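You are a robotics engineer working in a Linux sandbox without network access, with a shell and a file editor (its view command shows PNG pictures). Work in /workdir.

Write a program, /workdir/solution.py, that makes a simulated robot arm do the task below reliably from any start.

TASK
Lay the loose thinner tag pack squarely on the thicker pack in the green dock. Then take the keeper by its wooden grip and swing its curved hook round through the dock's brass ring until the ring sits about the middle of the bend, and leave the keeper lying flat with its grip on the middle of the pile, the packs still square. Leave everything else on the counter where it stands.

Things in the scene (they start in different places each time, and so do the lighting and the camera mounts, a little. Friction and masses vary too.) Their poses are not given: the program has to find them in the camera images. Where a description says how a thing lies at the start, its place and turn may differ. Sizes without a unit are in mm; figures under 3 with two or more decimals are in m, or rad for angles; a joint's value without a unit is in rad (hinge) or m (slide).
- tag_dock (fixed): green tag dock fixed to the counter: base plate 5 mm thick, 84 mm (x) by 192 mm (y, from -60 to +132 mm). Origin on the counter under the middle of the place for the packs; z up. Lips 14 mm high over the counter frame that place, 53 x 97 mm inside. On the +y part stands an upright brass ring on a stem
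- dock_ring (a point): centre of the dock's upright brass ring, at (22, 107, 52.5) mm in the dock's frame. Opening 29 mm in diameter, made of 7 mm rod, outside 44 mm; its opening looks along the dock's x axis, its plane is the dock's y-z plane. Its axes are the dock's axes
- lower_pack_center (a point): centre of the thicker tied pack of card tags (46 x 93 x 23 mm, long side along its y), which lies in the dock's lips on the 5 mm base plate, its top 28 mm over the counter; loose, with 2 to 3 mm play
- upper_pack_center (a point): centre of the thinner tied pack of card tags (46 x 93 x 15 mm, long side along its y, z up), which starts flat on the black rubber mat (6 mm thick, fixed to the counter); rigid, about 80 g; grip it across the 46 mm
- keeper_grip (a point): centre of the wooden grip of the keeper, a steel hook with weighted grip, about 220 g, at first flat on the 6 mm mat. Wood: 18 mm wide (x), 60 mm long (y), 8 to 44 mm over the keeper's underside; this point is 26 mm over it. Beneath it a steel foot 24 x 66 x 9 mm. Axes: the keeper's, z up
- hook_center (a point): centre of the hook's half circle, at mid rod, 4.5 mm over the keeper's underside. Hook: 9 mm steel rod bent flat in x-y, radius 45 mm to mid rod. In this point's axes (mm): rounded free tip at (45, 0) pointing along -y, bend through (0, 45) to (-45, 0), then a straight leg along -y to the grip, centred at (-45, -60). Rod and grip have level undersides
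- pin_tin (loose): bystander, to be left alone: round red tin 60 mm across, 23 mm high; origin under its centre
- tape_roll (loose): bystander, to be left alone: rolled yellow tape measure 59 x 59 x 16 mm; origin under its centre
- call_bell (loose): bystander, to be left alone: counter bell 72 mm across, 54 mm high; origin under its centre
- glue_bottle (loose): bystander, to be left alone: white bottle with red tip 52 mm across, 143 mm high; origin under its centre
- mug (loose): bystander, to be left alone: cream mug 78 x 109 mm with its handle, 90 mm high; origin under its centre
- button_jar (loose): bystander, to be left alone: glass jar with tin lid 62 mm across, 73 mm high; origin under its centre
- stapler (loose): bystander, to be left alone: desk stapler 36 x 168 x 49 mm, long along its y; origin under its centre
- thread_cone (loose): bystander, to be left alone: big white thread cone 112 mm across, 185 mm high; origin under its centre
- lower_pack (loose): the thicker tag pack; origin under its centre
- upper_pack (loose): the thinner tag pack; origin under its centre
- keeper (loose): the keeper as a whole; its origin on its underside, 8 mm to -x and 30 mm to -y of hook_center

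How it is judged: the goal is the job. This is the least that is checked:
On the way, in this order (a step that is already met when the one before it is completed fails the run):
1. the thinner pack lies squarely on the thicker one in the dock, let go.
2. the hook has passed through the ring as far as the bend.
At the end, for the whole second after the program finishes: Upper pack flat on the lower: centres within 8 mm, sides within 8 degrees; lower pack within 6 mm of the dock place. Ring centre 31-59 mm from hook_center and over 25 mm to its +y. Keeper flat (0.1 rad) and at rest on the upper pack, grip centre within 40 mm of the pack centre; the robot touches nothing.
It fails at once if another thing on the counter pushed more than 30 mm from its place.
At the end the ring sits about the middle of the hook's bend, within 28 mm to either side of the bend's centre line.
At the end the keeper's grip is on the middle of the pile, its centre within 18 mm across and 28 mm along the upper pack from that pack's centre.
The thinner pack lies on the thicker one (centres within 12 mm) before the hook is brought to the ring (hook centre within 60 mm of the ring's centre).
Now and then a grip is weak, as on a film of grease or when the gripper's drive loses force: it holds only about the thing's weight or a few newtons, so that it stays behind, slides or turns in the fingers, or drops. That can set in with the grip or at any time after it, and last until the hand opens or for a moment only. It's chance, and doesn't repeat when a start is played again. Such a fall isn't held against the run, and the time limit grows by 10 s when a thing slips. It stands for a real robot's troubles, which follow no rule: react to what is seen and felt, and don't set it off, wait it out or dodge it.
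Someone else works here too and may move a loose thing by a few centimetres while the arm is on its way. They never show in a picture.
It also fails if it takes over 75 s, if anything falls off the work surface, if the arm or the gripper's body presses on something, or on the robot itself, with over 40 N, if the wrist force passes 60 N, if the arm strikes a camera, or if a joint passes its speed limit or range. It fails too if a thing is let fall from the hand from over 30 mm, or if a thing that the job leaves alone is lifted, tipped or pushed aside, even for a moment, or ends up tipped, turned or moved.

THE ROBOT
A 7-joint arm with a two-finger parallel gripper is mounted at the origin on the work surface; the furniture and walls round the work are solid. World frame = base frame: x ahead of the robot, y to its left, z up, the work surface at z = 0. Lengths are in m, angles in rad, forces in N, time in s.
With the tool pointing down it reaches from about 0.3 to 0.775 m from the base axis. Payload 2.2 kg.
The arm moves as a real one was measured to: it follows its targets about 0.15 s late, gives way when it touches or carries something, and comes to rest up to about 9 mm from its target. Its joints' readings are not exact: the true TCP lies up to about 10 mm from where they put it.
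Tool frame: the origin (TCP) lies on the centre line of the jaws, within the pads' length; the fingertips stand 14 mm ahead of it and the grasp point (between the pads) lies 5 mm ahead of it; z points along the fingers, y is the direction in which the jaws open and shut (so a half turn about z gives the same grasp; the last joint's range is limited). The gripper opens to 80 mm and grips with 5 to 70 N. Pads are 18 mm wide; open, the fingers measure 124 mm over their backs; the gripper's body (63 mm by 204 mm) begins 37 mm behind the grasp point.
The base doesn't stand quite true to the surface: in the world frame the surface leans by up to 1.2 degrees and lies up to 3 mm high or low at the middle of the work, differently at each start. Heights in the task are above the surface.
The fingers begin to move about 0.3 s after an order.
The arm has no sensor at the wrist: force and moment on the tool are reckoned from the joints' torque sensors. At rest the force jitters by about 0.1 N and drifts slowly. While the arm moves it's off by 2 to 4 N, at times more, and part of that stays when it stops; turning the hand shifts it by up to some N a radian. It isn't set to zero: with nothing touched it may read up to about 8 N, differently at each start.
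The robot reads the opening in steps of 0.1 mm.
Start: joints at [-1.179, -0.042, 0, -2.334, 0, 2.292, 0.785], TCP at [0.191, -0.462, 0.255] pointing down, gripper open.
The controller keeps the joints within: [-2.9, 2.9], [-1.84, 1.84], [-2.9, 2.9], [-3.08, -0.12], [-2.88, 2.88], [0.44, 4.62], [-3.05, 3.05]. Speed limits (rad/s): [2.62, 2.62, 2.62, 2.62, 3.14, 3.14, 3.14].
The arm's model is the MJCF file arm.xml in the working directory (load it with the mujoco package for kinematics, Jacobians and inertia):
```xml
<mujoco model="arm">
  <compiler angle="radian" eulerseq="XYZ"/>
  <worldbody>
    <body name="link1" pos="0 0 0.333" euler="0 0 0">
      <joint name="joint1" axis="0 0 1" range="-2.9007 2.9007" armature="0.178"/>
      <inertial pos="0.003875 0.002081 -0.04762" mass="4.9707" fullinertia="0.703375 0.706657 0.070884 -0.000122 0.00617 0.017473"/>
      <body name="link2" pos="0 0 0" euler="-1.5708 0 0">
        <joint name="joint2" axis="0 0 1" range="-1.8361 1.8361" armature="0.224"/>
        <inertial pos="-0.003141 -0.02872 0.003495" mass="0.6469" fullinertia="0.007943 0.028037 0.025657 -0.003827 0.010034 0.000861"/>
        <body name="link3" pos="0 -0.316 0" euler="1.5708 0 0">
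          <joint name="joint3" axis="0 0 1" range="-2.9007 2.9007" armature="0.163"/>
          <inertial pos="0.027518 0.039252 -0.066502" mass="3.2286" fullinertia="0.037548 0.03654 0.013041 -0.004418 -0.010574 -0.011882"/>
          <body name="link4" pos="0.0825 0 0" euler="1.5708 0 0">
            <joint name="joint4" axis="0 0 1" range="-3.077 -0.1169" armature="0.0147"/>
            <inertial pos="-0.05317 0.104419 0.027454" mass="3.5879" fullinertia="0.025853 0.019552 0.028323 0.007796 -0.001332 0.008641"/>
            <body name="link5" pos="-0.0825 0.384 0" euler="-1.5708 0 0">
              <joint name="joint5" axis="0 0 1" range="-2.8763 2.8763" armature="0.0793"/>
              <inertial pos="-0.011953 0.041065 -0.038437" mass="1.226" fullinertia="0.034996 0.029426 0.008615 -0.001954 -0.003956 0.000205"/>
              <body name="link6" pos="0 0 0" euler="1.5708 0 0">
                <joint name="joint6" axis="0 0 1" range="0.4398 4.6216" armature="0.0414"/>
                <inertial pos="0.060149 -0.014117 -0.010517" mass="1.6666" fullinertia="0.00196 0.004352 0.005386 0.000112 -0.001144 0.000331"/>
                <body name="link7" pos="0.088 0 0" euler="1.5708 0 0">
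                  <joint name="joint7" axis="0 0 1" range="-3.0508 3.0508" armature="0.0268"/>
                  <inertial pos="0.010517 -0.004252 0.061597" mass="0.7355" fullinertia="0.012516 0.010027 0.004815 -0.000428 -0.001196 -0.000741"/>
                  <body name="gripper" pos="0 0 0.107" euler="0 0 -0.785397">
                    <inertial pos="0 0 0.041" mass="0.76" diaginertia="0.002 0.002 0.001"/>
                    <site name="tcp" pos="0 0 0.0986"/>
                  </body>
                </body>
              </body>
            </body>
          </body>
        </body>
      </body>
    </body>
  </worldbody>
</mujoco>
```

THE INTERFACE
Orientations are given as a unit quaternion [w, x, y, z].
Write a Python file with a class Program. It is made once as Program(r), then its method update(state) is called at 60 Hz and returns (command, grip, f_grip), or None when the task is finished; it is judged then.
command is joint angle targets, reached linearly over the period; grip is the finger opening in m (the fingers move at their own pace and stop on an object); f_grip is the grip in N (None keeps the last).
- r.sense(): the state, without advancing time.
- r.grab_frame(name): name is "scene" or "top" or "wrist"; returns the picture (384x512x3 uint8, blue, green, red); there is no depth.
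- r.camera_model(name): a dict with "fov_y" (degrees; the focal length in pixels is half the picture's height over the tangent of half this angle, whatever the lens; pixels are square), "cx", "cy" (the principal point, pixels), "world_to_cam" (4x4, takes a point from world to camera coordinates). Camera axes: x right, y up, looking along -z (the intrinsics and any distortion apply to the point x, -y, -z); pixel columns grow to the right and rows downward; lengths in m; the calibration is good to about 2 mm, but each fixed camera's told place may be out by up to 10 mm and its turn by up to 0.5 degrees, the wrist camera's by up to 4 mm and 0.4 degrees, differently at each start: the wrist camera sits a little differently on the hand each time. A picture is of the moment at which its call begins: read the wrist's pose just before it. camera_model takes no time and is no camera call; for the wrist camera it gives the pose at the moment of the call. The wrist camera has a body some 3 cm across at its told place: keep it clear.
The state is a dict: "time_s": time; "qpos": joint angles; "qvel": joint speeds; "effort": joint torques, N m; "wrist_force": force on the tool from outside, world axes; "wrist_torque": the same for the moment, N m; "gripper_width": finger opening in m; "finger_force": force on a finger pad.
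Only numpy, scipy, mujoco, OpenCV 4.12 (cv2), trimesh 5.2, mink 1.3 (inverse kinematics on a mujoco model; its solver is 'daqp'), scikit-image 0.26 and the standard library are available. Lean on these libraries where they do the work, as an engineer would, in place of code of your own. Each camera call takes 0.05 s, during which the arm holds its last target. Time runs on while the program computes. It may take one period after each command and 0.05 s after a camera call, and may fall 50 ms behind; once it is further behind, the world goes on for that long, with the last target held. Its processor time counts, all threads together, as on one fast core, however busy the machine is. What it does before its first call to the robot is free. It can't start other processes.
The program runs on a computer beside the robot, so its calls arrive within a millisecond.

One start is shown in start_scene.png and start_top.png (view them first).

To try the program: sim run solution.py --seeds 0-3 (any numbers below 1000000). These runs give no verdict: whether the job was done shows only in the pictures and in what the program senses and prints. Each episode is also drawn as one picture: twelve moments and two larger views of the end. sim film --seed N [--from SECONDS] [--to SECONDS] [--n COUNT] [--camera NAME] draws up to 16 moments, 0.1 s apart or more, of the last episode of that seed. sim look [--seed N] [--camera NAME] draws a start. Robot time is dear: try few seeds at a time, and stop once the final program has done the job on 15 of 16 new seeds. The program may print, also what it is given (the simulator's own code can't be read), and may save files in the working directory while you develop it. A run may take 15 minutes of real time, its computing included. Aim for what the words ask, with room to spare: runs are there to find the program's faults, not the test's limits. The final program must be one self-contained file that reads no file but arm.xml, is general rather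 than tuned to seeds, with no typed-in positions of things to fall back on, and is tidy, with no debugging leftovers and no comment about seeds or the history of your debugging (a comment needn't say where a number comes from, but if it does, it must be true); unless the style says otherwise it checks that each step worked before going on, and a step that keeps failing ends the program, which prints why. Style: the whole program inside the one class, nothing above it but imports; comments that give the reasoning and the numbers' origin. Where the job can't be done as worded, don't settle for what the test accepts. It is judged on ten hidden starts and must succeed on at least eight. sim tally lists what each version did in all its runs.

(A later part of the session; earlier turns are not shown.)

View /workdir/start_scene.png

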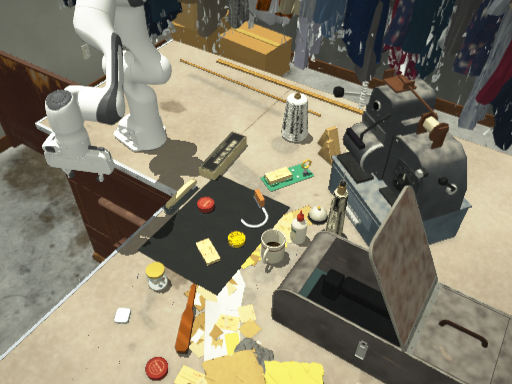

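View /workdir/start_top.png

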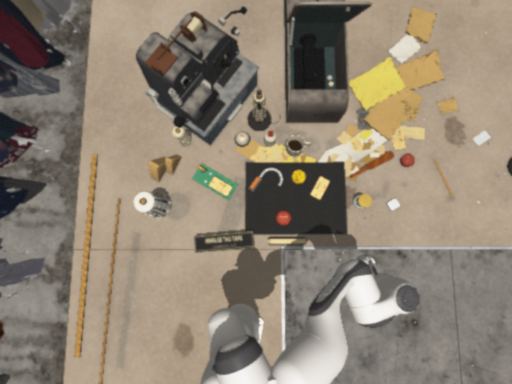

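```bash
cd /workdir; python -c "import matplotlib" ; cat > dev/t2.py <<'E'
import pickle,sys,cv2,numpy as np,mujoco
np.set_printoptions(precision=1,suppress=True,linewidth=200)
m=mujoco.MjModel.from_xml_path('arm.xml');d=mujoco.MjData(m)
def fk(q):
    d.qpos[:]=q;mujoco.mj_kinematics(m,d);return d.site_xpos[0].copy()
fr,log=pickle.load(open('data/p1_21322419.pk','rb'))
for st,q,b,w in log[::8]:
    print('%.2f'%st['time_s'],fk(q)*1e3,(fk(st['qpos'])-fk(q))*1e3,(st['qpos']-q)*1e3,b*1e3,st['wrist_force'],'%.1f'%(st['gripper_width']*1e3))
np.set_printoptions(precision=4)
for f in fr[2:]: print(f['tag'],(np.linalg.inv(f['T'])@np.linalg.inv(f['c']['world_to_cam']))[:3,3])
E
python dev/t2.py
cat > dev/t3.py <<'E'
import pickle,cv2,numpy as np
rows=[]
for fn in ('data/p1_21322419.pk','data/p1_21324456.pk'):
    fr=pickle.load(open(fn,'rb'))[0]
    for tag in ('pack1','k2','d2'):
        im=[f for f in fr if f['tag']==tag][0]['im'];h=cv2.cvtColor(im,cv2.COLOR_BGR2HSV)
        rows.append(np.hstack([im,cv2.applyColorMap(np.clip(h[...,0].astype(int)*6,0,255).astype('u1'),cv2.COLORMAP_TURBO),cv2.applyColorMap(h[...,1],cv2.COLORMAP_TURBO)]))
cv2.imwrite('m.png',np.vstack(rows))
E
python dev/t3.py
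```

View /workdir/m.png

```text
0.00 [ 190.8 -461.7  254.7] [-0. -0. -0.] [-0.1  0.3  0.1  0.5  0.  -0.8 -0. ] [0. 0. 0. 0. 0. 0. 0.] [-0.1 -3.2 -1. ] 80.5
0.28 [ 194.5 -458.3  255. ] [-3.7 -3.4 -0.3] [-9.6  5.4  0.1  5.7  0.  -0.9  5.7] [0. 0. 0. 0. 0. 0. 0.] [-0.1 -3.1 -0.9] 80.5
0.42 [ 211.8 -442.7  256.5] [-19.6 -18.   -2.2] [-52.7  27.9   1.7  27.1   0.   -0.7  31.3] [0. 0. 0. 0. 0. 0. 0.] [-1.8 -3.5 -0.7] 80.5
0.55 [ 246.1 -411.6  259.5] [-39.5 -40.3  -7.1] [-118.4   62.9    8.5   54.5   -0.     2.3   71.5] [0. 0. 0. 0. 0. 0. 0.] [-2.6 -5.2 -0.9] 80.0
0.68 [ 294.3 -368.   263.8] [-52.3 -58.8 -11.6] [-179.6   77.9   21.1   58.1    0.    10.7  110.2] [0. 0. 0. 0. 0. 0. 0.] [-0.6 -4.1 -1.8] 80.0
0.82 [ 349.3 -318.3  268.6] [-55.8 -65.4 -11.8] [-213.4   50.5   35.3   23.9    0.    22.3  142.7] [0. 0. 0. 0. 0. 0. 0.] [ 0.3 -1.5 -1.9] 80.0
0.95 [ 401.9 -270.6  273.2] [-52.5 -58.1  -9. ] [-206.3   -2.5   44.9  -29.7    0.    31.8  164.2] [0. 0. 0. 0. 0. 0. 0.] [ 1.4  0.4 -0.4] 80.0
1.08 [ 443.9 -232.7  276.8] [-44.9 -40.6  -6.3] [-163.4  -49.2   46.7  -78.9    0.    47.1  165.8] [0. 0. 0. 0. 0. 0. 0.] [ 2.9  0.4 -0.9] 80.0
1.22 [ 469.7 -209.3  279.1] [-32.1 -19.2  -0.6] [-108.   -71.8   46.7  -93.2    0.    51.5  141.1] [0. 0. 0. 0. 0. 0. 0.] [2.6 2.9 0.8] 80.0
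1.35 [ 479.3 -200.6  279.9] [-15.   -1.8   2.3] [-57.4 -55.9  43.1 -68.2   0.   45.8  96.5] [0. 0. 0. 0. 0. 0. 0.] [2.5 2.9 0.7] 80.0
1.48 [ 480. -200.  280.] [-2.8  5.   0.5] [-25.9 -25.9  32.8 -36.7   0.   38.1  53.4] [0. 0. 0. 0. 0. 0. 0.] [2.  2.8 0.7] 80.0
1.62 [ 480. -200.  280.] [-0.5  2.  -1.8] [-20.5 -10.7  23.8 -23.1  -0.   33.1  28.6] [0. 0. 0. 0. 0. 0. 0.] [2.3 3.1 0.1] 80.0
1.75 [ 480. -200.  280.] [-1.  -0.  -1.6] [-20.5  -9.1  19.7 -20.2   0.   29.7  18.7] [0. 0. 0. 0. 0. 0. 0.] [2.1 2.9 0. ] 80.0
1.93 [ 480. -200.  280.] [-0.8  0.5 -1.3] [-19.3  -9.1  19.7 -19.3   0.   28.2  17.3] [0. 0. 0. 0. 0. 0. 0.] [ 2.   2.8 -0.2] 80.0
2.07 [ 480. -200.  280.] [-0.7  0.7 -1.3] [-19.   -9.1  19.7 -19.3   0.   28.1  17.1] [0. 0. 0. 0. 0. 0. 0.] [1.9 2.8 0. ] 80.0
2.20 [ 480. -200.  280.] [-0.7  0.7 -1.3] [-19.   -9.1  19.7 -19.3   0.   28.1  17. ] [0. 0. 0. 0. 0. 0. 0.] [ 1.9  2.7 -0. ] 80.0
2.33 [ 480. -200.  280.] [-0.7  0.7 -1.3] [-19.   -9.1  19.7 -19.3  -0.   28.1  16.9] [0. 0. 0. 0. 0. 0. 0.] [1.9 2.8 0. ] 70.7
2.47 [ 480. -200.  280.] [-0.7  0.7 -1.3] [-19.   -9.1  19.7 -19.3   0.   28.   16.9] [0. 0. 0. 0. 0. 0. 0.] [ 1.9  2.7 -0. ] 57.6
2.60 [ 480. -200.  280.] [-0.7  0.7 -1.3] [-19.   -9.2  19.7 -19.3   0.   28.1  16.9] [0. 0. 0. 0. 0. 0. 0.] [ 1.9  2.8 -0.1] 47.3
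2.73 [ 480. -200.  280.] [-0.7  0.7 -1.3] [-19.   -9.1  19.7 -19.3  -0.   28.   16.9] [0. 0. 0. 0. 0. 0. 0.] [ 1.8  2.8 -0.1] 46.1
2.87 [ 480. -200.  280.] [-0.7  0.7 -1.3] [-19.   -9.1  19.7 -19.3   0.   28.   16.9] [0. 0. 0. 0. 0. 0. 0.] [ 1.9  2.9 -0. ] 46.0
3.05 [ 480. -200.  280.] [-0.7  0.7 -1.3] [-19.   -9.2  19.7 -19.3   0.   28.1  16.9] [0. 0. 0. 0. 0. 0. 0.] [ 1.9  2.8 -0. ] 46.0
3.18 [ 480. -200.  280.] [-0.7  0.7 -1.3] [-19.   -9.1  19.7 -19.3  -0.   28.1  16.9] [0. 0. 0. 0. 0. 0. 0.] [ 1.9  2.9 -0. ] 46.0
3.32 [ 480. -200.  280.] [-0.7  0.7 -1.3] [-19.   -9.2  19.7 -19.3  -0.   28.1  16.9] [0. 0. 0. 0. 0. 0. 0.] [ 1.9  2.9 -0. ] 42.7
3.45 [ 480. -200.  280.] [-0.7  0.7 -1.3] [-19.   -9.2  19.7 -19.3   0.   28.   16.9] [0. 0. 0. 0. 0. 0. 0.] [ 1.9  2.9 -0.1] 30.2
3.58 [ 480. -200.  280.] [-0.7  0.7 -1.3] [-19.   -9.1  19.7 -19.3   0.   28.1  16.9] [0. 0. 0. 0. 0. 0. 0.] [ 1.8  2.9 -0.1] 19.4
3.72 [ 480. -200.  280.] [-0.7  0.7 -1.3] [-19.   -9.1  19.7 -19.3  -0.   28.1  16.9] [0. 0. 0. 0. 0. 0. 0.] [ 1.8  2.8 -0.1] 18.1
3.85 [ 480. -200.  280.] [-0.7  0.7 -1.3] [-19.   -9.1  19.7 -19.3  -0.   28.1  16.9] [0. 0. 0. 0. 0. 0. 0.] [ 1.9  2.9 -0. ] 18.1
4.03 [ 480. -200.  280.] [-0.8  0.7 -1.3] [-19.   -9.2  19.7 -19.3  -0.   28.   16.9] [0. 0. 0. 0. 0. 0. 0.] [ 1.9  2.8 -0.1] 18.1
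4.17 [ 480. -200.  280.] [-0.7  0.7 -1.3] [-19.   -9.1  19.7 -19.3   0.   28.1  16.9] [0. 0. 0. 0. 0. 0. 0.] [ 1.8  2.9 -0.1] 18.1
4.30 [ 480. -200.  280.] [-0.7  0.7 -1.3] [-19.   -9.1  19.7 -19.3  -0.   28.   16.9] [0. 0. 0. 0. 0. 0. 0.] [ 1.8  2.9 -0.1] 18.1
4.43 [ 480. -200.  280.] [-0.7  0.7 -1.3] [-19.   -9.2  19.7 -19.3  -0.   28.   16.9] [0. 0. 0. 0. 0. 0. 0.] [ 1.9  2.9 -0.1] 27.3
4.57 [ 480. -200.  280.] [-0.7  0.7 -1.3] [-19.   -9.1  19.7 -19.3   0.   28.1  16.9] [0. 0. 0. 0. 0. 0. 0.] [ 1.8  2.9 -0.1] 40.4
4.70 [ 480. -200.  280.] [-0.7  0.7 -1.3] [-19.   -9.2  19.7 -19.3   0.   28.   16.9] [0. 0. 0. 0. 0. 0. 0.] [ 1.8  2.8 -0.1] 53.7
4.83 [ 480. -200.  280.] [-0.7  0.7 -1.3] [-19.   -9.2  19.7 -19.3   0.   28.   16.9] [0. 0. 0. 0. 0. 0. 0.] [ 1.8  2.9 -0.1] 66.9
4.97 [ 480. -200.  280.] [-0.7  0.7 -1.3] [-19.   -9.1  19.7 -19.3  -0.   28.1  16.9] [0. 0. 0. 0. 0. 0. 0.] [ 1.8  2.9 -0.1] 78.3
5.15 [ 485.7 -197.2  272.5] [-6.4 -2.1  6.2] [-28.  -31.   19.7 -24.8   0.   11.7  11.3] [0. 0. 0. 0. 0. 0. 0.] [ 1.8  2.9 -0. ] 79.9
5.28 [ 516.5 -182.1  231.5] [-36.6 -15.3  45.1] [ -70.9 -151.2   19.7  -67.4    0.   -70.   -17.1] [0. 0. 0. 0. 0. 0. 0.] [0.9 1.5 1.8] 80.0
5.42 [ 558.7 -161.3  175.4] [-65.3 -22.5  79.4] [ -95.3 -276.5   19.7 -150.2    0.  -122.5  -45.5] [0. 0. 0. 0. 0. 0. 0.] [-0.4  0.8  3.6] 80.0
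5.55 [ 583.1 -149.3  143. ] [-53.4 -10.4  60.4] [ -62.6 -230.9   19.9 -166.7    0.   -61.8  -31.6] [0. 0. 0. 0. 0. 0. 0.] [2.  3.5 0.1] 80.0
5.68 [ 585.4 -148.2  140. ] [-20.1   6.9   8. ] [-17.8 -63.   19.9 -74.6   0.    2.1  -7.9] [0. 0. 0. 0. 0. 0. 0.] [ 3.   5.2 -2.9] 80.0
5.82 [ 585.4 -148.2  140. ] [ -3.6   6.6 -14.2] [-8.6 20.1 17.  -8.3  0.  13.  -4.5] [0. 0. 0. 0. 0. 0. 0.] [ 2.5  3.2 -3.1] 80.0
5.95 [ 585.4 -148.2  140. ] [ 2.1 -0.3 -7.4] [-8.6 18.6  8.6  6.8  0.  12.9 -4.5] [0. 0. 0. 0. 0. 0. 0.] [ 1.1  3.1 -0.9] 80.0
6.13 [ 585.4 -148.2  139.4] [ 3.6 -1.1 -1.9] [-8.6  9.5  7.9  7.1  0.  11.8 -4.5] [0. 0. 0. 0. 0. 0. 0.] [ 0.9  3.5 -1.4] 80.0
6.27 [ 585.4 -148.2  121.7] [ 3.1 -1.  15.4] [ -8.6 -24.6   7.9   6.4   0.  -22.7  -4.5] [0. 0. 0. 0. 0. 0. 0.] [ 0.9  3.2 -0.8] 80.0
6.40 [ 585.4 -148.2   88.3] [-1.8  0.2 42.2] [ -8.6 -87.5   7.9  -8.4   0.  -84.8  -4.5] [0. 0. 0. 0. 0. 0. 0.] [0.8 3.2 2.3] 80.0
6.53 [ 585.4 -148.2   70.6] [-7.7  1.8 33.8] [ -8.6 -82.6   7.9 -23.5   0.  -82.3  -4.5] [0. 0. 0. 0. 0. 0. 0.] [2.5 3.2 0.5] 80.0
6.67 [ 585.4 -148.2   70. ] [-10.    2.5   2.5] [ -8.6 -20.8   7.9 -21.4   0.  -26.   -4.5] [0. 0. 0. 0. 0. 0. 0.] [ 2.2  4.  -1.7] 80.0
6.80 [ 585.4 -148.2   70. ] [-7.   1.7 -6.4] [-8.6  4.1  7.9 -9.1  0.  -8.2 -4.5] [0. 0. 0. 0. 0. 0. 0.] [ 2.   3.7 -1.7] 80.0
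6.93 [ 585.4 -148.2   70. ] [-1.9  0.4 -2.5] [-8.6  3.9  7.9  1.5  0.  -8.3 -4.5] [0. 0. 0. 0. 0. 0. 0.] [ 2.7  4.  -1. ] 80.0
7.12 [ 585.4 -148.2   70. ] [-1.2  0.2 -1.9] [-8.6  3.9  7.9  3.1  0.  -8.2 -4.5] [ 2.6 -1.2 -2.4 -0.9 -0.   2.5  1.4] [ 2.3  4.  -1.1] 80.0
7.25 [ 585.4 -148.2   70. ] [-1.2  0.2 -1.9] [-8.6  3.9  7.9  3.1 -0.  -8.2 -4.5] [ 6.7 -3.  -6.1 -2.4 -0.   6.4  3.5] [ 2.4  3.9 -0.9] 80.0
7.38 [ 585.4 -148.2   70. ] [-1.1  0.2 -1.9] [-8.6  3.9  7.9  3.3  0.  -8.2 -4.5] [10.8 -4.9 -9.9 -3.9 -0.  10.4  5.7] [ 2.4  3.8 -1. ] 80.0
7.52 [ 585.4 -148.2   70. ] [-0.6  0.2 -1.5] [-8.4  3.9  7.9  4.3  0.  -8.2 -4.5] [ 14.9  -6.8 -13.7  -5.8  -0.   14.3   7.9] [ 2.   3.9 -0.9] 80.0
7.65 [ 585.4 -148.2   70. ] [ 0.2  0.4 -0.9] [-6.9  3.3  7.1  4.8 -0.  -6.7 -4.5] [ 18.6  -8.5 -17.4  -8.   -0.   18.   10. ] [ 2.2  3.7 -1. ] 80.0
7.78 [ 585.4 -148.2   70. ] [ 0.7  0.1 -0.2] [-3.9  2.5  4.1  4.8  0.  -4.7 -4.5] [ 21.2  -9.9 -20.  -10.3  -0.   20.6  12.2] [ 2.4  3.7 -0.8] 80.0
7.92 [ 585.4 -148.2   70. ] [ 1.  -0.2  0.1] [-0.9  2.2  0.9  4.8  0.  -3.4 -3.9] [ 22.2 -11.  -21.1 -12.6  -0.   22.5  14.2] [ 2.3  3.7 -0.8] 80.0
8.05 [ 585.4 -148.2   70. ] [ 1.1 -0.4  0.2] [ 1.1  2.2 -1.1  4.8  0.  -2.8 -2.3] [ 22.1 -11.9 -21.  -14.6  -0.   23.8  15.6] [ 2.5  3.7 -0.6] 80.0
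8.23 [ 585.4 -148.2   81.4] [  1.1  -0.4 -11.2] [ 1.8 26.7 -1.8  9.4  0.  17.2 -0.4] [ 22.1 -11.9 -21.  -14.6  -0.   23.8  15.6] [ 2.6  3.9 -0.7] 80.0
8.37 [ 585.4 -148.2  113.6] [  3.   -0.9 -38.9] [ 1.8 85.9 -1.8 16.9  0.  76.4 -0.1] [ 22.1 -11.9 -21.  -14.6  -0.   23.8  15.6] [ 1.7  3.1 -2.3] 80.0
8.50 [ 585.4 -148.2  137.5] [ 10.   -2.6 -38.8] [  1.9  90.9  -1.8  17.2  -0.  107.7  -0. ] [ 22.1 -11.9 -21.  -14.6  -0.   23.8  15.6] [ 2.1  3.2 -2.2] 80.0
8.63 [ 585.  -148.4  140. ] [12.4 -2.6 -6.1] [ 2.7 29.  -1.8 16.5  0.  54.1 -2.6] [ 22.1 -11.9 -21.  -14.6  -0.   23.8  15.6] [2.  3.6 1.1] 80.0
8.77 [ 571.4 -156.2  141.4] [21.   6.3  7.6] [ 21.2  18.9  -2.   44.7   0.   11.2 -97.3] [ 22.1 -11.9 -21.  -14.6  -0.   23.8  15.6] [2.6 3.8 0.7] 80.0
8.90 [ 537.9 -175.4  144.8] [42.8 21.9 -2.7] [  68.9   82.7  -11.7  120.7   -0.   -21.1 -277.1] [ 22.1 -11.9 -21.  -14.6  -0.   23.8  15.6] [3.2 4.5 0.2] 80.0
9.03 [ 502.9 -195.4  148.3] [ 52.2  23.1 -12. ] [ 101.1  124.6  -29.8  161.1   -0.   -45.6 -354.1] [ 22.1 -11.9 -21.  -14.6  -0.   23.8  15.6] [ 4.4  3.3 -2.5] 80.0
9.17 [ 486.6 -204.8  149.9] [32.5  5.3 -9.7] [  72.2   91.4  -38.6  114.7   -0.   -41.6 -254.2] [ 22.1 -11.9 -21.  -14.6  -0.   23.8  15.6] [ 2.7 -1.3 -1. ] 80.0
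9.30 [ 485.6 -205.4  150. ] [ 5.3 -8.2 -2.3] [  30.4   28.6  -38.6   40.4    0.   -27.5 -105.4] [ 22.1 -11.9 -21.  -14.6  -0.   23.8  15.6] [ 0.5 -0.6 -1.3] 80.0
9.43 [ 485.6 -205.4  150. ] [-1.8 -4.5  2.1] [ 26.5  -1.6 -33.9   6.9   0.  -16.9 -34.1] [ 22.1 -11.9 -21.  -14.6  -0.   23.8  15.6] [ 1.2 -1.1 -1.1] 80.0
9.57 [ 485.6 -205.4  150. ] [-0.8  0.2  1.8] [ 26.5  -4.2 -25.4   1.2   0.  -10.6  -6.4] [ 22.1 -11.9 -21.  -14.6  -0.   23.8  15.6] [ 2.  -1.1 -1. ] 80.0
9.75 [ 485.6 -205.4  148.8] [-0.7  0.3  2.8] [ 26.5  -6.7 -25.1   0.6   0.  -11.4   1.1] [ 22.1 -11.9 -21.  -14.6  -0.   23.8  15.6] [ 1.7 -1.  -0.4] 80.0
9.88 [ 485.6 -205.4  131. ] [-0.9  0.4 20.5] [ 26.5 -46.3 -25.1   1.6   0.  -51.7   2.3] [ 22.1 -11.9 -21.  -14.6  -0.   23.8  15.6] [ 1.7 -1.4 -0.1] 80.0
10.02 [ 485.6 -205.4  102.6] [-3.6  1.5 41.9] [  26.5 -104.1  -25.1  -12.9    0.   -94.5    2.6] [ 22.1 -11.9 -21.  -14.6  -0.   23.8  15.6] [ 1.7 -1.   1.7] 80.0
10.15 [ 485.6 -205.4   90.2] [-7.3  2.8 29.9] [ 26.5 -86.9 -25.1 -29.2   0.  -63.1   2.7] [ 22.1 -11.9 -21.  -14.6  -0.   23.8  15.6] [ 2.3 -0.9  1. ] 80.0
10.28 [ 485.6 -205.4   90. ] [-8.4  3.   4.6] [ 26.5 -27.8 -25.1 -28.1  -0.   -6.4   2.7] [ 22.1 -11.9 -21.  -14.6  -0.   23.8  15.6] [ 1.8 -1.3 -2.2] 80.0
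10.42 [ 485.6 -205.4   90. ] [-5.8  1.8 -1.3] [ 26.5  -8.5 -25.1 -19.6  -0.    8.8   2.8] [ 22.1 -11.9 -21.  -14.6  -0.   23.8  15.6] [ 1.7 -1.1 -1.4] 80.0
10.55 [ 485.6 -205.4   90. ] [-2.3  0.3  1.3] [ 26.5  -8.6 -25.1 -12.1   0.    8.8   2.8] [ 22.1 -11.9 -21.  -14.6  -0.   23.8  15.6] [ 2.  -0.4 -0.6] 80.0
10.73 [ 485.6 -205.4   94.1] [-2.   0.2 -2.5] [ 26.5   1.3 -25.1 -10.2   0.   17.5   2.8] [ 22.1 -11.9 -21.  -14.6  -0.   23.8  15.6] [ 1.8 -0.4 -1.1] 80.0
10.87 [ 485.6 -205.4  120.6] [ -1.4  -0.  -28.4] [ 26.5  63.5 -25.1  -5.1   0.   76.3   2.8] [ 22.1 -11.9 -21.  -14.6  -0.   23.8  15.6] [ 1.7 -0.2 -2.1] 80.0
11.00 [ 485.6 -205.4  151.5] [  4.3  -2.3 -45.9] [ 26.5 108.6 -25.1  -2.7   0.  138.8   2.8] [ 22.1 -11.9 -21.  -14.6  -0.   23.8  15.6] [ 2.3 -0.5 -4. ] 80.0
11.13 [ 485.6 -205.4  160. ] [  8.9  -3.8 -21.7] [ 26.5  58.7 -25.1   1.9   0.   95.8   2.9] [ 22.1 -11.9 -21.  -14.6  -0.   23.8  15.6] [ 2.6 -1.1 -2.5] 80.0
11.27 [ 485.7 -204.6  160. ] [ 7.1 -3.6  4.8] [ 25.1  -2.7 -25.1   0.1   0.   36.4   6.8] [ 22.1 -11.9 -21.  -14.6  -0.   23.8  15.6] [ 1.9 -2.   0.2] 80.0
11.40 [ 486.2 -199.9  160. ] [ 2.1 -6.4  6.2] [ 16.5 -11.8 -25.1  -6.3   0.   25.9  31.9] [ 22.1 -11.9 -21.  -14.6  -0.   23.8  15.6] [ 2.6 -2.2 -0.7] 80.0
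11.53 [ 487.4 -188.6  160. ] [ -2.1 -13.9   2.6] [ -3.6  -4.3 -21.6  -4.4   0.   22.4  89.5] [ 22.1 -11.9 -21.  -14.6  -0.   23.8  15.6] [ 2.2 -3.3 -0.6] 80.0
11.67 [ 489.5 -169.5  160. ] [ -1.8 -23.6   1.4] [-27.4   6.7 -15.6   8.9   0.   17.1 157.5] [ 22.1 -11.9 -21.  -14.6  -0.   23.8  15.6] [ 1.6 -3.7 -1.2] 80.0
11.80 [ 492.5 -142.4  160. ] [ -0.7 -32.7  -0.7] [-49.5  19.5 -10.6  22.3   0.   11.1 226.9] [ 22.1 -11.9 -21.  -14.6  -0.   23.8  15.6] [ 1.1 -2.5 -1.7] 80.0
11.93 [ 496.2 -108.1  160. ] [ -0.1 -40.6  -3. ] [-70.4  28.5  -6.1  29.5   0.    5.8 292.3] [ 22.1 -11.9 -21.  -14.6  -0.   23.8  15.6] [ 2.4 -1.9 -1.1] 80.0
12.07 [500.5 -67.9 160. ] [ -0.2 -46.5  -3.3] [-88.1  25.6  -1.9  25.3   0.    2.9 348.2] [ 22.1 -11.9 -21.  -14.6  -0.   23.8  15.6] [ 2.7 -1.  -0.3] 80.0
12.20 [505.3 -24.  160. ] [ -1.2 -49.8  -2.2] [-99.9  12.9   1.8  10.7   0.    3.7 390.5] [ 22.1 -11.9 -21.  -14.6  -0.   23.8  15.6] [ 2.2  1.9 -1.2] 80.0
12.33 [510.2  21.5 160. ] [ -2.7 -50.6  -1.1] [-104.    -3.9    4.3  -10.2    0.     9.   416.3] [ 22.1 -11.9 -21.  -14.6  -0.   23.8  15.6] [ 2.5  2.4 -0.1] 80.0
12.47 [515.1  66.1 160. ] [ -6.4 -49.2  -0.5] [-100.   -24.6    5.4  -39.2    0.    18.5  423.6] [ 22.1 -11.9 -21.  -14.6  -0.   23.8  15.6] [ 0.5  5.1 -0. ] 80.0
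12.60 [519.6 107.4 160. ] [ -9.6 -45.6   3.2] [-89.3 -51.2   5.9 -68.8   0.   31.6 411.4] [ 22.1 -11.9 -21.  -14.6  -0.   23.8  15.6] [-1.5  6.3 -0.3] 80.0
12.73 [523.5 143.4 160. ] [-11.1 -39.9   7.6] [-74.3 -71.9   5.9 -90.2   0.   46.3 379.4] [ 22.1 -11.9 -21.  -14.6  -0.   23.8  15.6] [-3.1  6.1  0.5] 80.0
12.87 [526.6 172.4 160. ] [-10.7 -32.4   8.2] [-57.5 -74.8   5.9 -97.4   0.   60.8 329.4] [ 22.1 -11.9 -21.  -14.6  -0.   23.8  15.6] [-3.8  6.6 -0.8] 80.0
13.00 [528.9 193.5 160. ] [ -8.8 -23.4   6.6] [-40.9 -65.    5.9 -91.5   0.   71.4 265.9] [ 22.1 -11.9 -21.  -14.6  -0.   23.8  15.6] [-4.6  4.1 -0.5] 80.0
13.13 [530.3 206.6 160. ] [ -6.8 -14.2   5.2] [-25.4 -51.5   5.9 -76.5   0.   70.5 195.9] [ 22.1 -11.9 -21.  -14.6  -0.   23.8  15.6] [-5.8  4.6 -0.5] 80.0
13.27 [531.  212.8 160. ] [-4.9 -6.1  4.7] [-12.4 -39.2   5.4 -58.9   0.   63.8 128.6] [ 22.1 -11.9 -21.  -14.6  -0.   23.8  15.6] [-6.2  5.2 -0.4] 80.0
13.40 [531.1 214.2 160. ] [-3.3 -1.   4.4] [ -2.7 -30.    3.2 -44.9  -0.   57.1  74.9] [ 22.1 -11.9 -21.  -14.6  -0.   23.8  15.6] [-6.2  4.1 -0. ] 80.0
13.53 [531.1 214.2 160. ] [-2.3  0.3  4.2] [  0.8 -25.7   1.  -38.5   0.   53.4  45.9] [ 22.1 -11.9 -21.  -14.6  -0.   23.8  15.6] [-6.3  4.5  0.2] 80.0
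13.67 [531.1 214.2 160. ] [-1.9 -0.4  4.2] [  0.9 -25.1  -0.2 -37.5   0.   52.1  35.4] [ 22.1 -11.9 -21.  -14.6  -0.   23.8  15.6] [-6.2  4.5 -0. ] 80.0
13.80 [531.1 214.2 160. ] [-1.9 -0.5  4.2] [  0.9 -25.1  -0.4 -37.5   0.   51.9  32.4] [ 22.1 -11.9 -21.  -14.6  -0.   23.8  15.6] [-6.3  4.8 -0.3] 80.0
13.98 [531.1 214.2 155.9] [-1.9 -0.4  8.2] [  1.  -32.8  -0.4 -36.5  -0.   43.1  31.5] [ 22.1 -11.9 -21.  -14.6  -0.   23.8  15.6] [-6.4  4.8 -0.3] 80.0
14.12 [531.1 214.2 129.4] [-2.3 -0.6 33.5] [  1.1 -83.4  -0.5 -33.3   0.  -12.9  31.3] [ 22.1 -11.9 -21.  -14.6  -0.   23.8  15.6] [-6.   5.   1.1] 80.0
14.25 [531.1 214.2  98.5] [-6.  -2.1 49.1] [   1.  -121.5   -0.4  -36.6    0.   -70.9   31.3] [ 22.1 -11.9 -21.  -14.6  -0.   23.8  15.6] [-5.8  5.   2.6] 80.0
14.38 [531.1 214.2  90. ] [-8.6 -3.2 24.7] [  1.  -73.8  -0.6 -38.8   0.  -35.6  31. ] [ 22.1 -11.9 -21.  -14.6  -0.   23.8  15.6] [-7.6  4.6 -1.1] 80.0
14.52 [531.1 214.2  90. ] [-8.  -3.2 -0.3] [  1.  -17.   -1.  -30.7   0.   11.3  30.4] [ 22.1 -11.9 -21.  -14.6  -0.   23.8  15.6] [-7.8  4.9 -2.9] 80.0
14.65 [531.1 214.2  90. ] [-3.5 -1.5 -1.1] [  1.1  -6.9  -1.1 -18.1   0.   16.4  30.2] [ 22.1 -11.9 -21.  -14.6  -0.   23.8  15.6] [-7.4  5.2 -1.3] 80.0
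14.78 [531.1 214.2  90. ] [-0.3 -0.2  1.5] [  1.1  -7.   -1.1 -11.    0.   16.4  30.2] [ 22.1 -11.9 -21.  -14.6  -0.   23.8  15.6] [-7.   5.  -1.3] 80.0
14.97 [531.1 214.2  90. ] [-0.3 -0.1  1.5] [  1.2  -7.   -1.1 -10.9   0.   16.4  29.6] [ 21.5  -8.6 -20.4  -9.4  -0.   15.9   1.1] [-7.2  5.  -1.5] 80.0
15.10 [531.1 214.2  90. ] [-0.3 -0.1  1.5] [  1.2  -7.   -1.1 -10.9  -0.   16.4  21.5] [ 21.   -5.3 -19.9  -4.1  -0.1   8.  -11.2] [-7.3  4.5 -1.4] 80.0
15.23 [531.1 214.2  90. ] [-0.2 -0.1  1.5] [  1.2  -7.   -1.2 -10.9   0.   16.4  10.1] [ 20.4  -1.9 -19.3   1.1  -0.1   0.2 -18.4] [-7.5  4.6 -1.6] 80.0
15.37 [531.1 214.2  90. ] [-0.3 -0.1  1.5] [  1.2  -6.9  -1.1 -10.9   0.   16.4   1.1] [ 19.8   1.4 -18.8   6.3  -0.1  -7.7 -20.7] [-7.3  4.4 -1.6] 80.0
15.50 [531.1 214.2  90. ] [-0.3 -0.1  1.5] [  1.2  -7.   -1.1 -10.9   0.   16.4  -3.6] [ 19.3   4.8 -18.2  11.6  -0.1 -15.6 -19.8] [-7.2  4.3 -1.7] 80.0
15.63 [531.1 214.2  90. ] [-0.6 -0.3  1.4] [  1.2  -7.   -1.1 -10.6   0.   13.7  -4.7] [ 18.7   8.1 -17.7  16.8  -0.1 -22.9 -17.7] [-7.3  4.3 -1.8] 80.0
15.77 [531.1 214.2  90. ] [-1.  -0.4  1.4] [ 1.2 -6.9 -1.1 -8.7  0.   7.3 -4.7] [ 18.1  11.4 -17.1  21.4  -0.1 -27.8 -15.4] [-7.2  4.6 -1.7] 80.0
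15.95 [531.2 214.3  90. ] [-0.8 -0.4  1.1] [ 1.1 -4.4 -1.2 -4.2  0.1  0.4 -2.3] [ 17.9  13.  -16.9  23.2  -0.1 -29.1 -14.3] [-7.6  4.5 -1.6] 80.0
16.08 [533.  216.4  90.7] [-2.2 -2.3 -0.3] [ -1.1  -5.5  -1.1 -10.6   0.    4.5  48.4] [ 17.9  13.  -16.9  23.2  -0.1 -29.1 -14.3] [-7.8  4.2 -1.3] 80.0
16.22 [538.4 222.6  92.7] [-6.3 -7.4 -1.8] [ -6.4 -14.7  -1.2 -32.7   0.1  18.  170.3] [ 17.9  13.  -16.9  23.2  -0.1 -29.1 -14.3] [-8.3  3.6 -1. ] 80.0
16.35 [547.2 232.6  96. ] [-11.3 -12.7  -2.4] [-11.3 -29.1  -1.2 -61.    0.1  34.3 314.5] [ 17.9  13.  -16.9  23.2  -0.1 -29.1 -14.3] [-8.4  2.4 -1.7] 80.0
16.48 [558.  245.1 100. ] [-15.2 -15.9  -2. ] [-13.1 -42.6  -1.2 -84.2   0.1  46.9 426.4] [ 17.9  13.  -16.9  23.2  -0.1 -29.1 -14.3] [-8.5  1.7 -1.9] 80.0
16.62 [568.8 257.5 104. ] [-16.5 -16.2  -1.2] [-11.9 -49.7  -1.2 -94.4   0.1  51.9 470.6] [ 17.9  13.  -16.9  23.2  -0.1 -29.1 -14.3] [-8.6  2.  -0.5] 80.0
16.75 [577.6 267.6 107.3] [-14.9 -13.6  -0.4] [ -8.6 -47.4  -1.2 -87.4   0.1  47.4 446.5] [ 17.9  13.  -16.9  23.2  -0.1 -29.1 -14.3] [-8.7 -0.2 -0.5] 80.0
16.88 [582.9 273.7 109.3] [-11.   -8.8   0.3] [ -4.  -35.9  -1.2 -64.3   0.   34.1 325.8] [ 17.9  13.  -16.9  23.2  -0.1 -29.1 -14.3] [-7.3 -1.3 -1.1] 80.0
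17.02 [584.7 275.8 110. ] [-6.1 -3.8  0.6] [ -0.  -19.8  -1.1 -33.7   0.   16.4 165. ] [ 17.9  13.  -16.9  23.2  -0.1 -29.1 -14.3] [-7.4 -3.  -0.6] 80.0
17.15 [584.8 275.9 110. ] [-2.7 -0.8  0.2] [  1.8  -7.2  -1.1 -11.6   0.    3.4  56.6] [ 17.9  13.  -16.9  23.2  -0.1 -29.1 -14.3] [-6.8 -2.1 -0.3] 80.0
17.28 [584.8 275.9 110. ] [-1.8 -0.3 -0.4] [ 1.9 -2.5 -1.1 -4.8  0.  -1.2 17.3] [ 17.9  13.  -16.9  23.2  -0.1 -29.1 -14.3] [-6.8 -2.2 -0. ] 80.0
17.42 [584.8 275.9 110. ] [-1.8 -0.4 -0.5] [ 1.9 -2.1 -1.2 -3.9  0.  -2.4  5.5] [ 17.9  13.  -16.9  23.2  -0.1 -29.1 -14.3] [-6.6 -2.3 -0.4] 80.0
start [ 0.0758  0.0173 -0.079 ]
survey [ 0.0758  0.0173 -0.0789]
w0.046 [ 0.0758  0.0172 -0.0789]
w0.018 [ 0.0758  0.0173 -0.0789]
w0.08 [ 0.0758  0.0173 -0.0789]
pack1 [ 0.0758  0.0172 -0.0789]
pack2 [ 0.0758  0.0172 -0.0789]
pack2 [ 0.0758  0.0172 -0.0789]
k1 [ 0.0758  0.0172 -0.0789]
k2 [ 0.0758  0.0172 -0.0789]
d1 [ 0.0758  0.0173 -0.0789]
d2 [ 0.0758  0.0173 -0.0789]
d2 [ 0.0758  0.0173 -0.0789]
d3 [ 0.0758  0.0173 -0.0789]
Traceback (most recent call last):
  File "<string>", line 1, in <module>
    import matplotlib
ModuleNotFoundError: No module named 'matplotlib'
```

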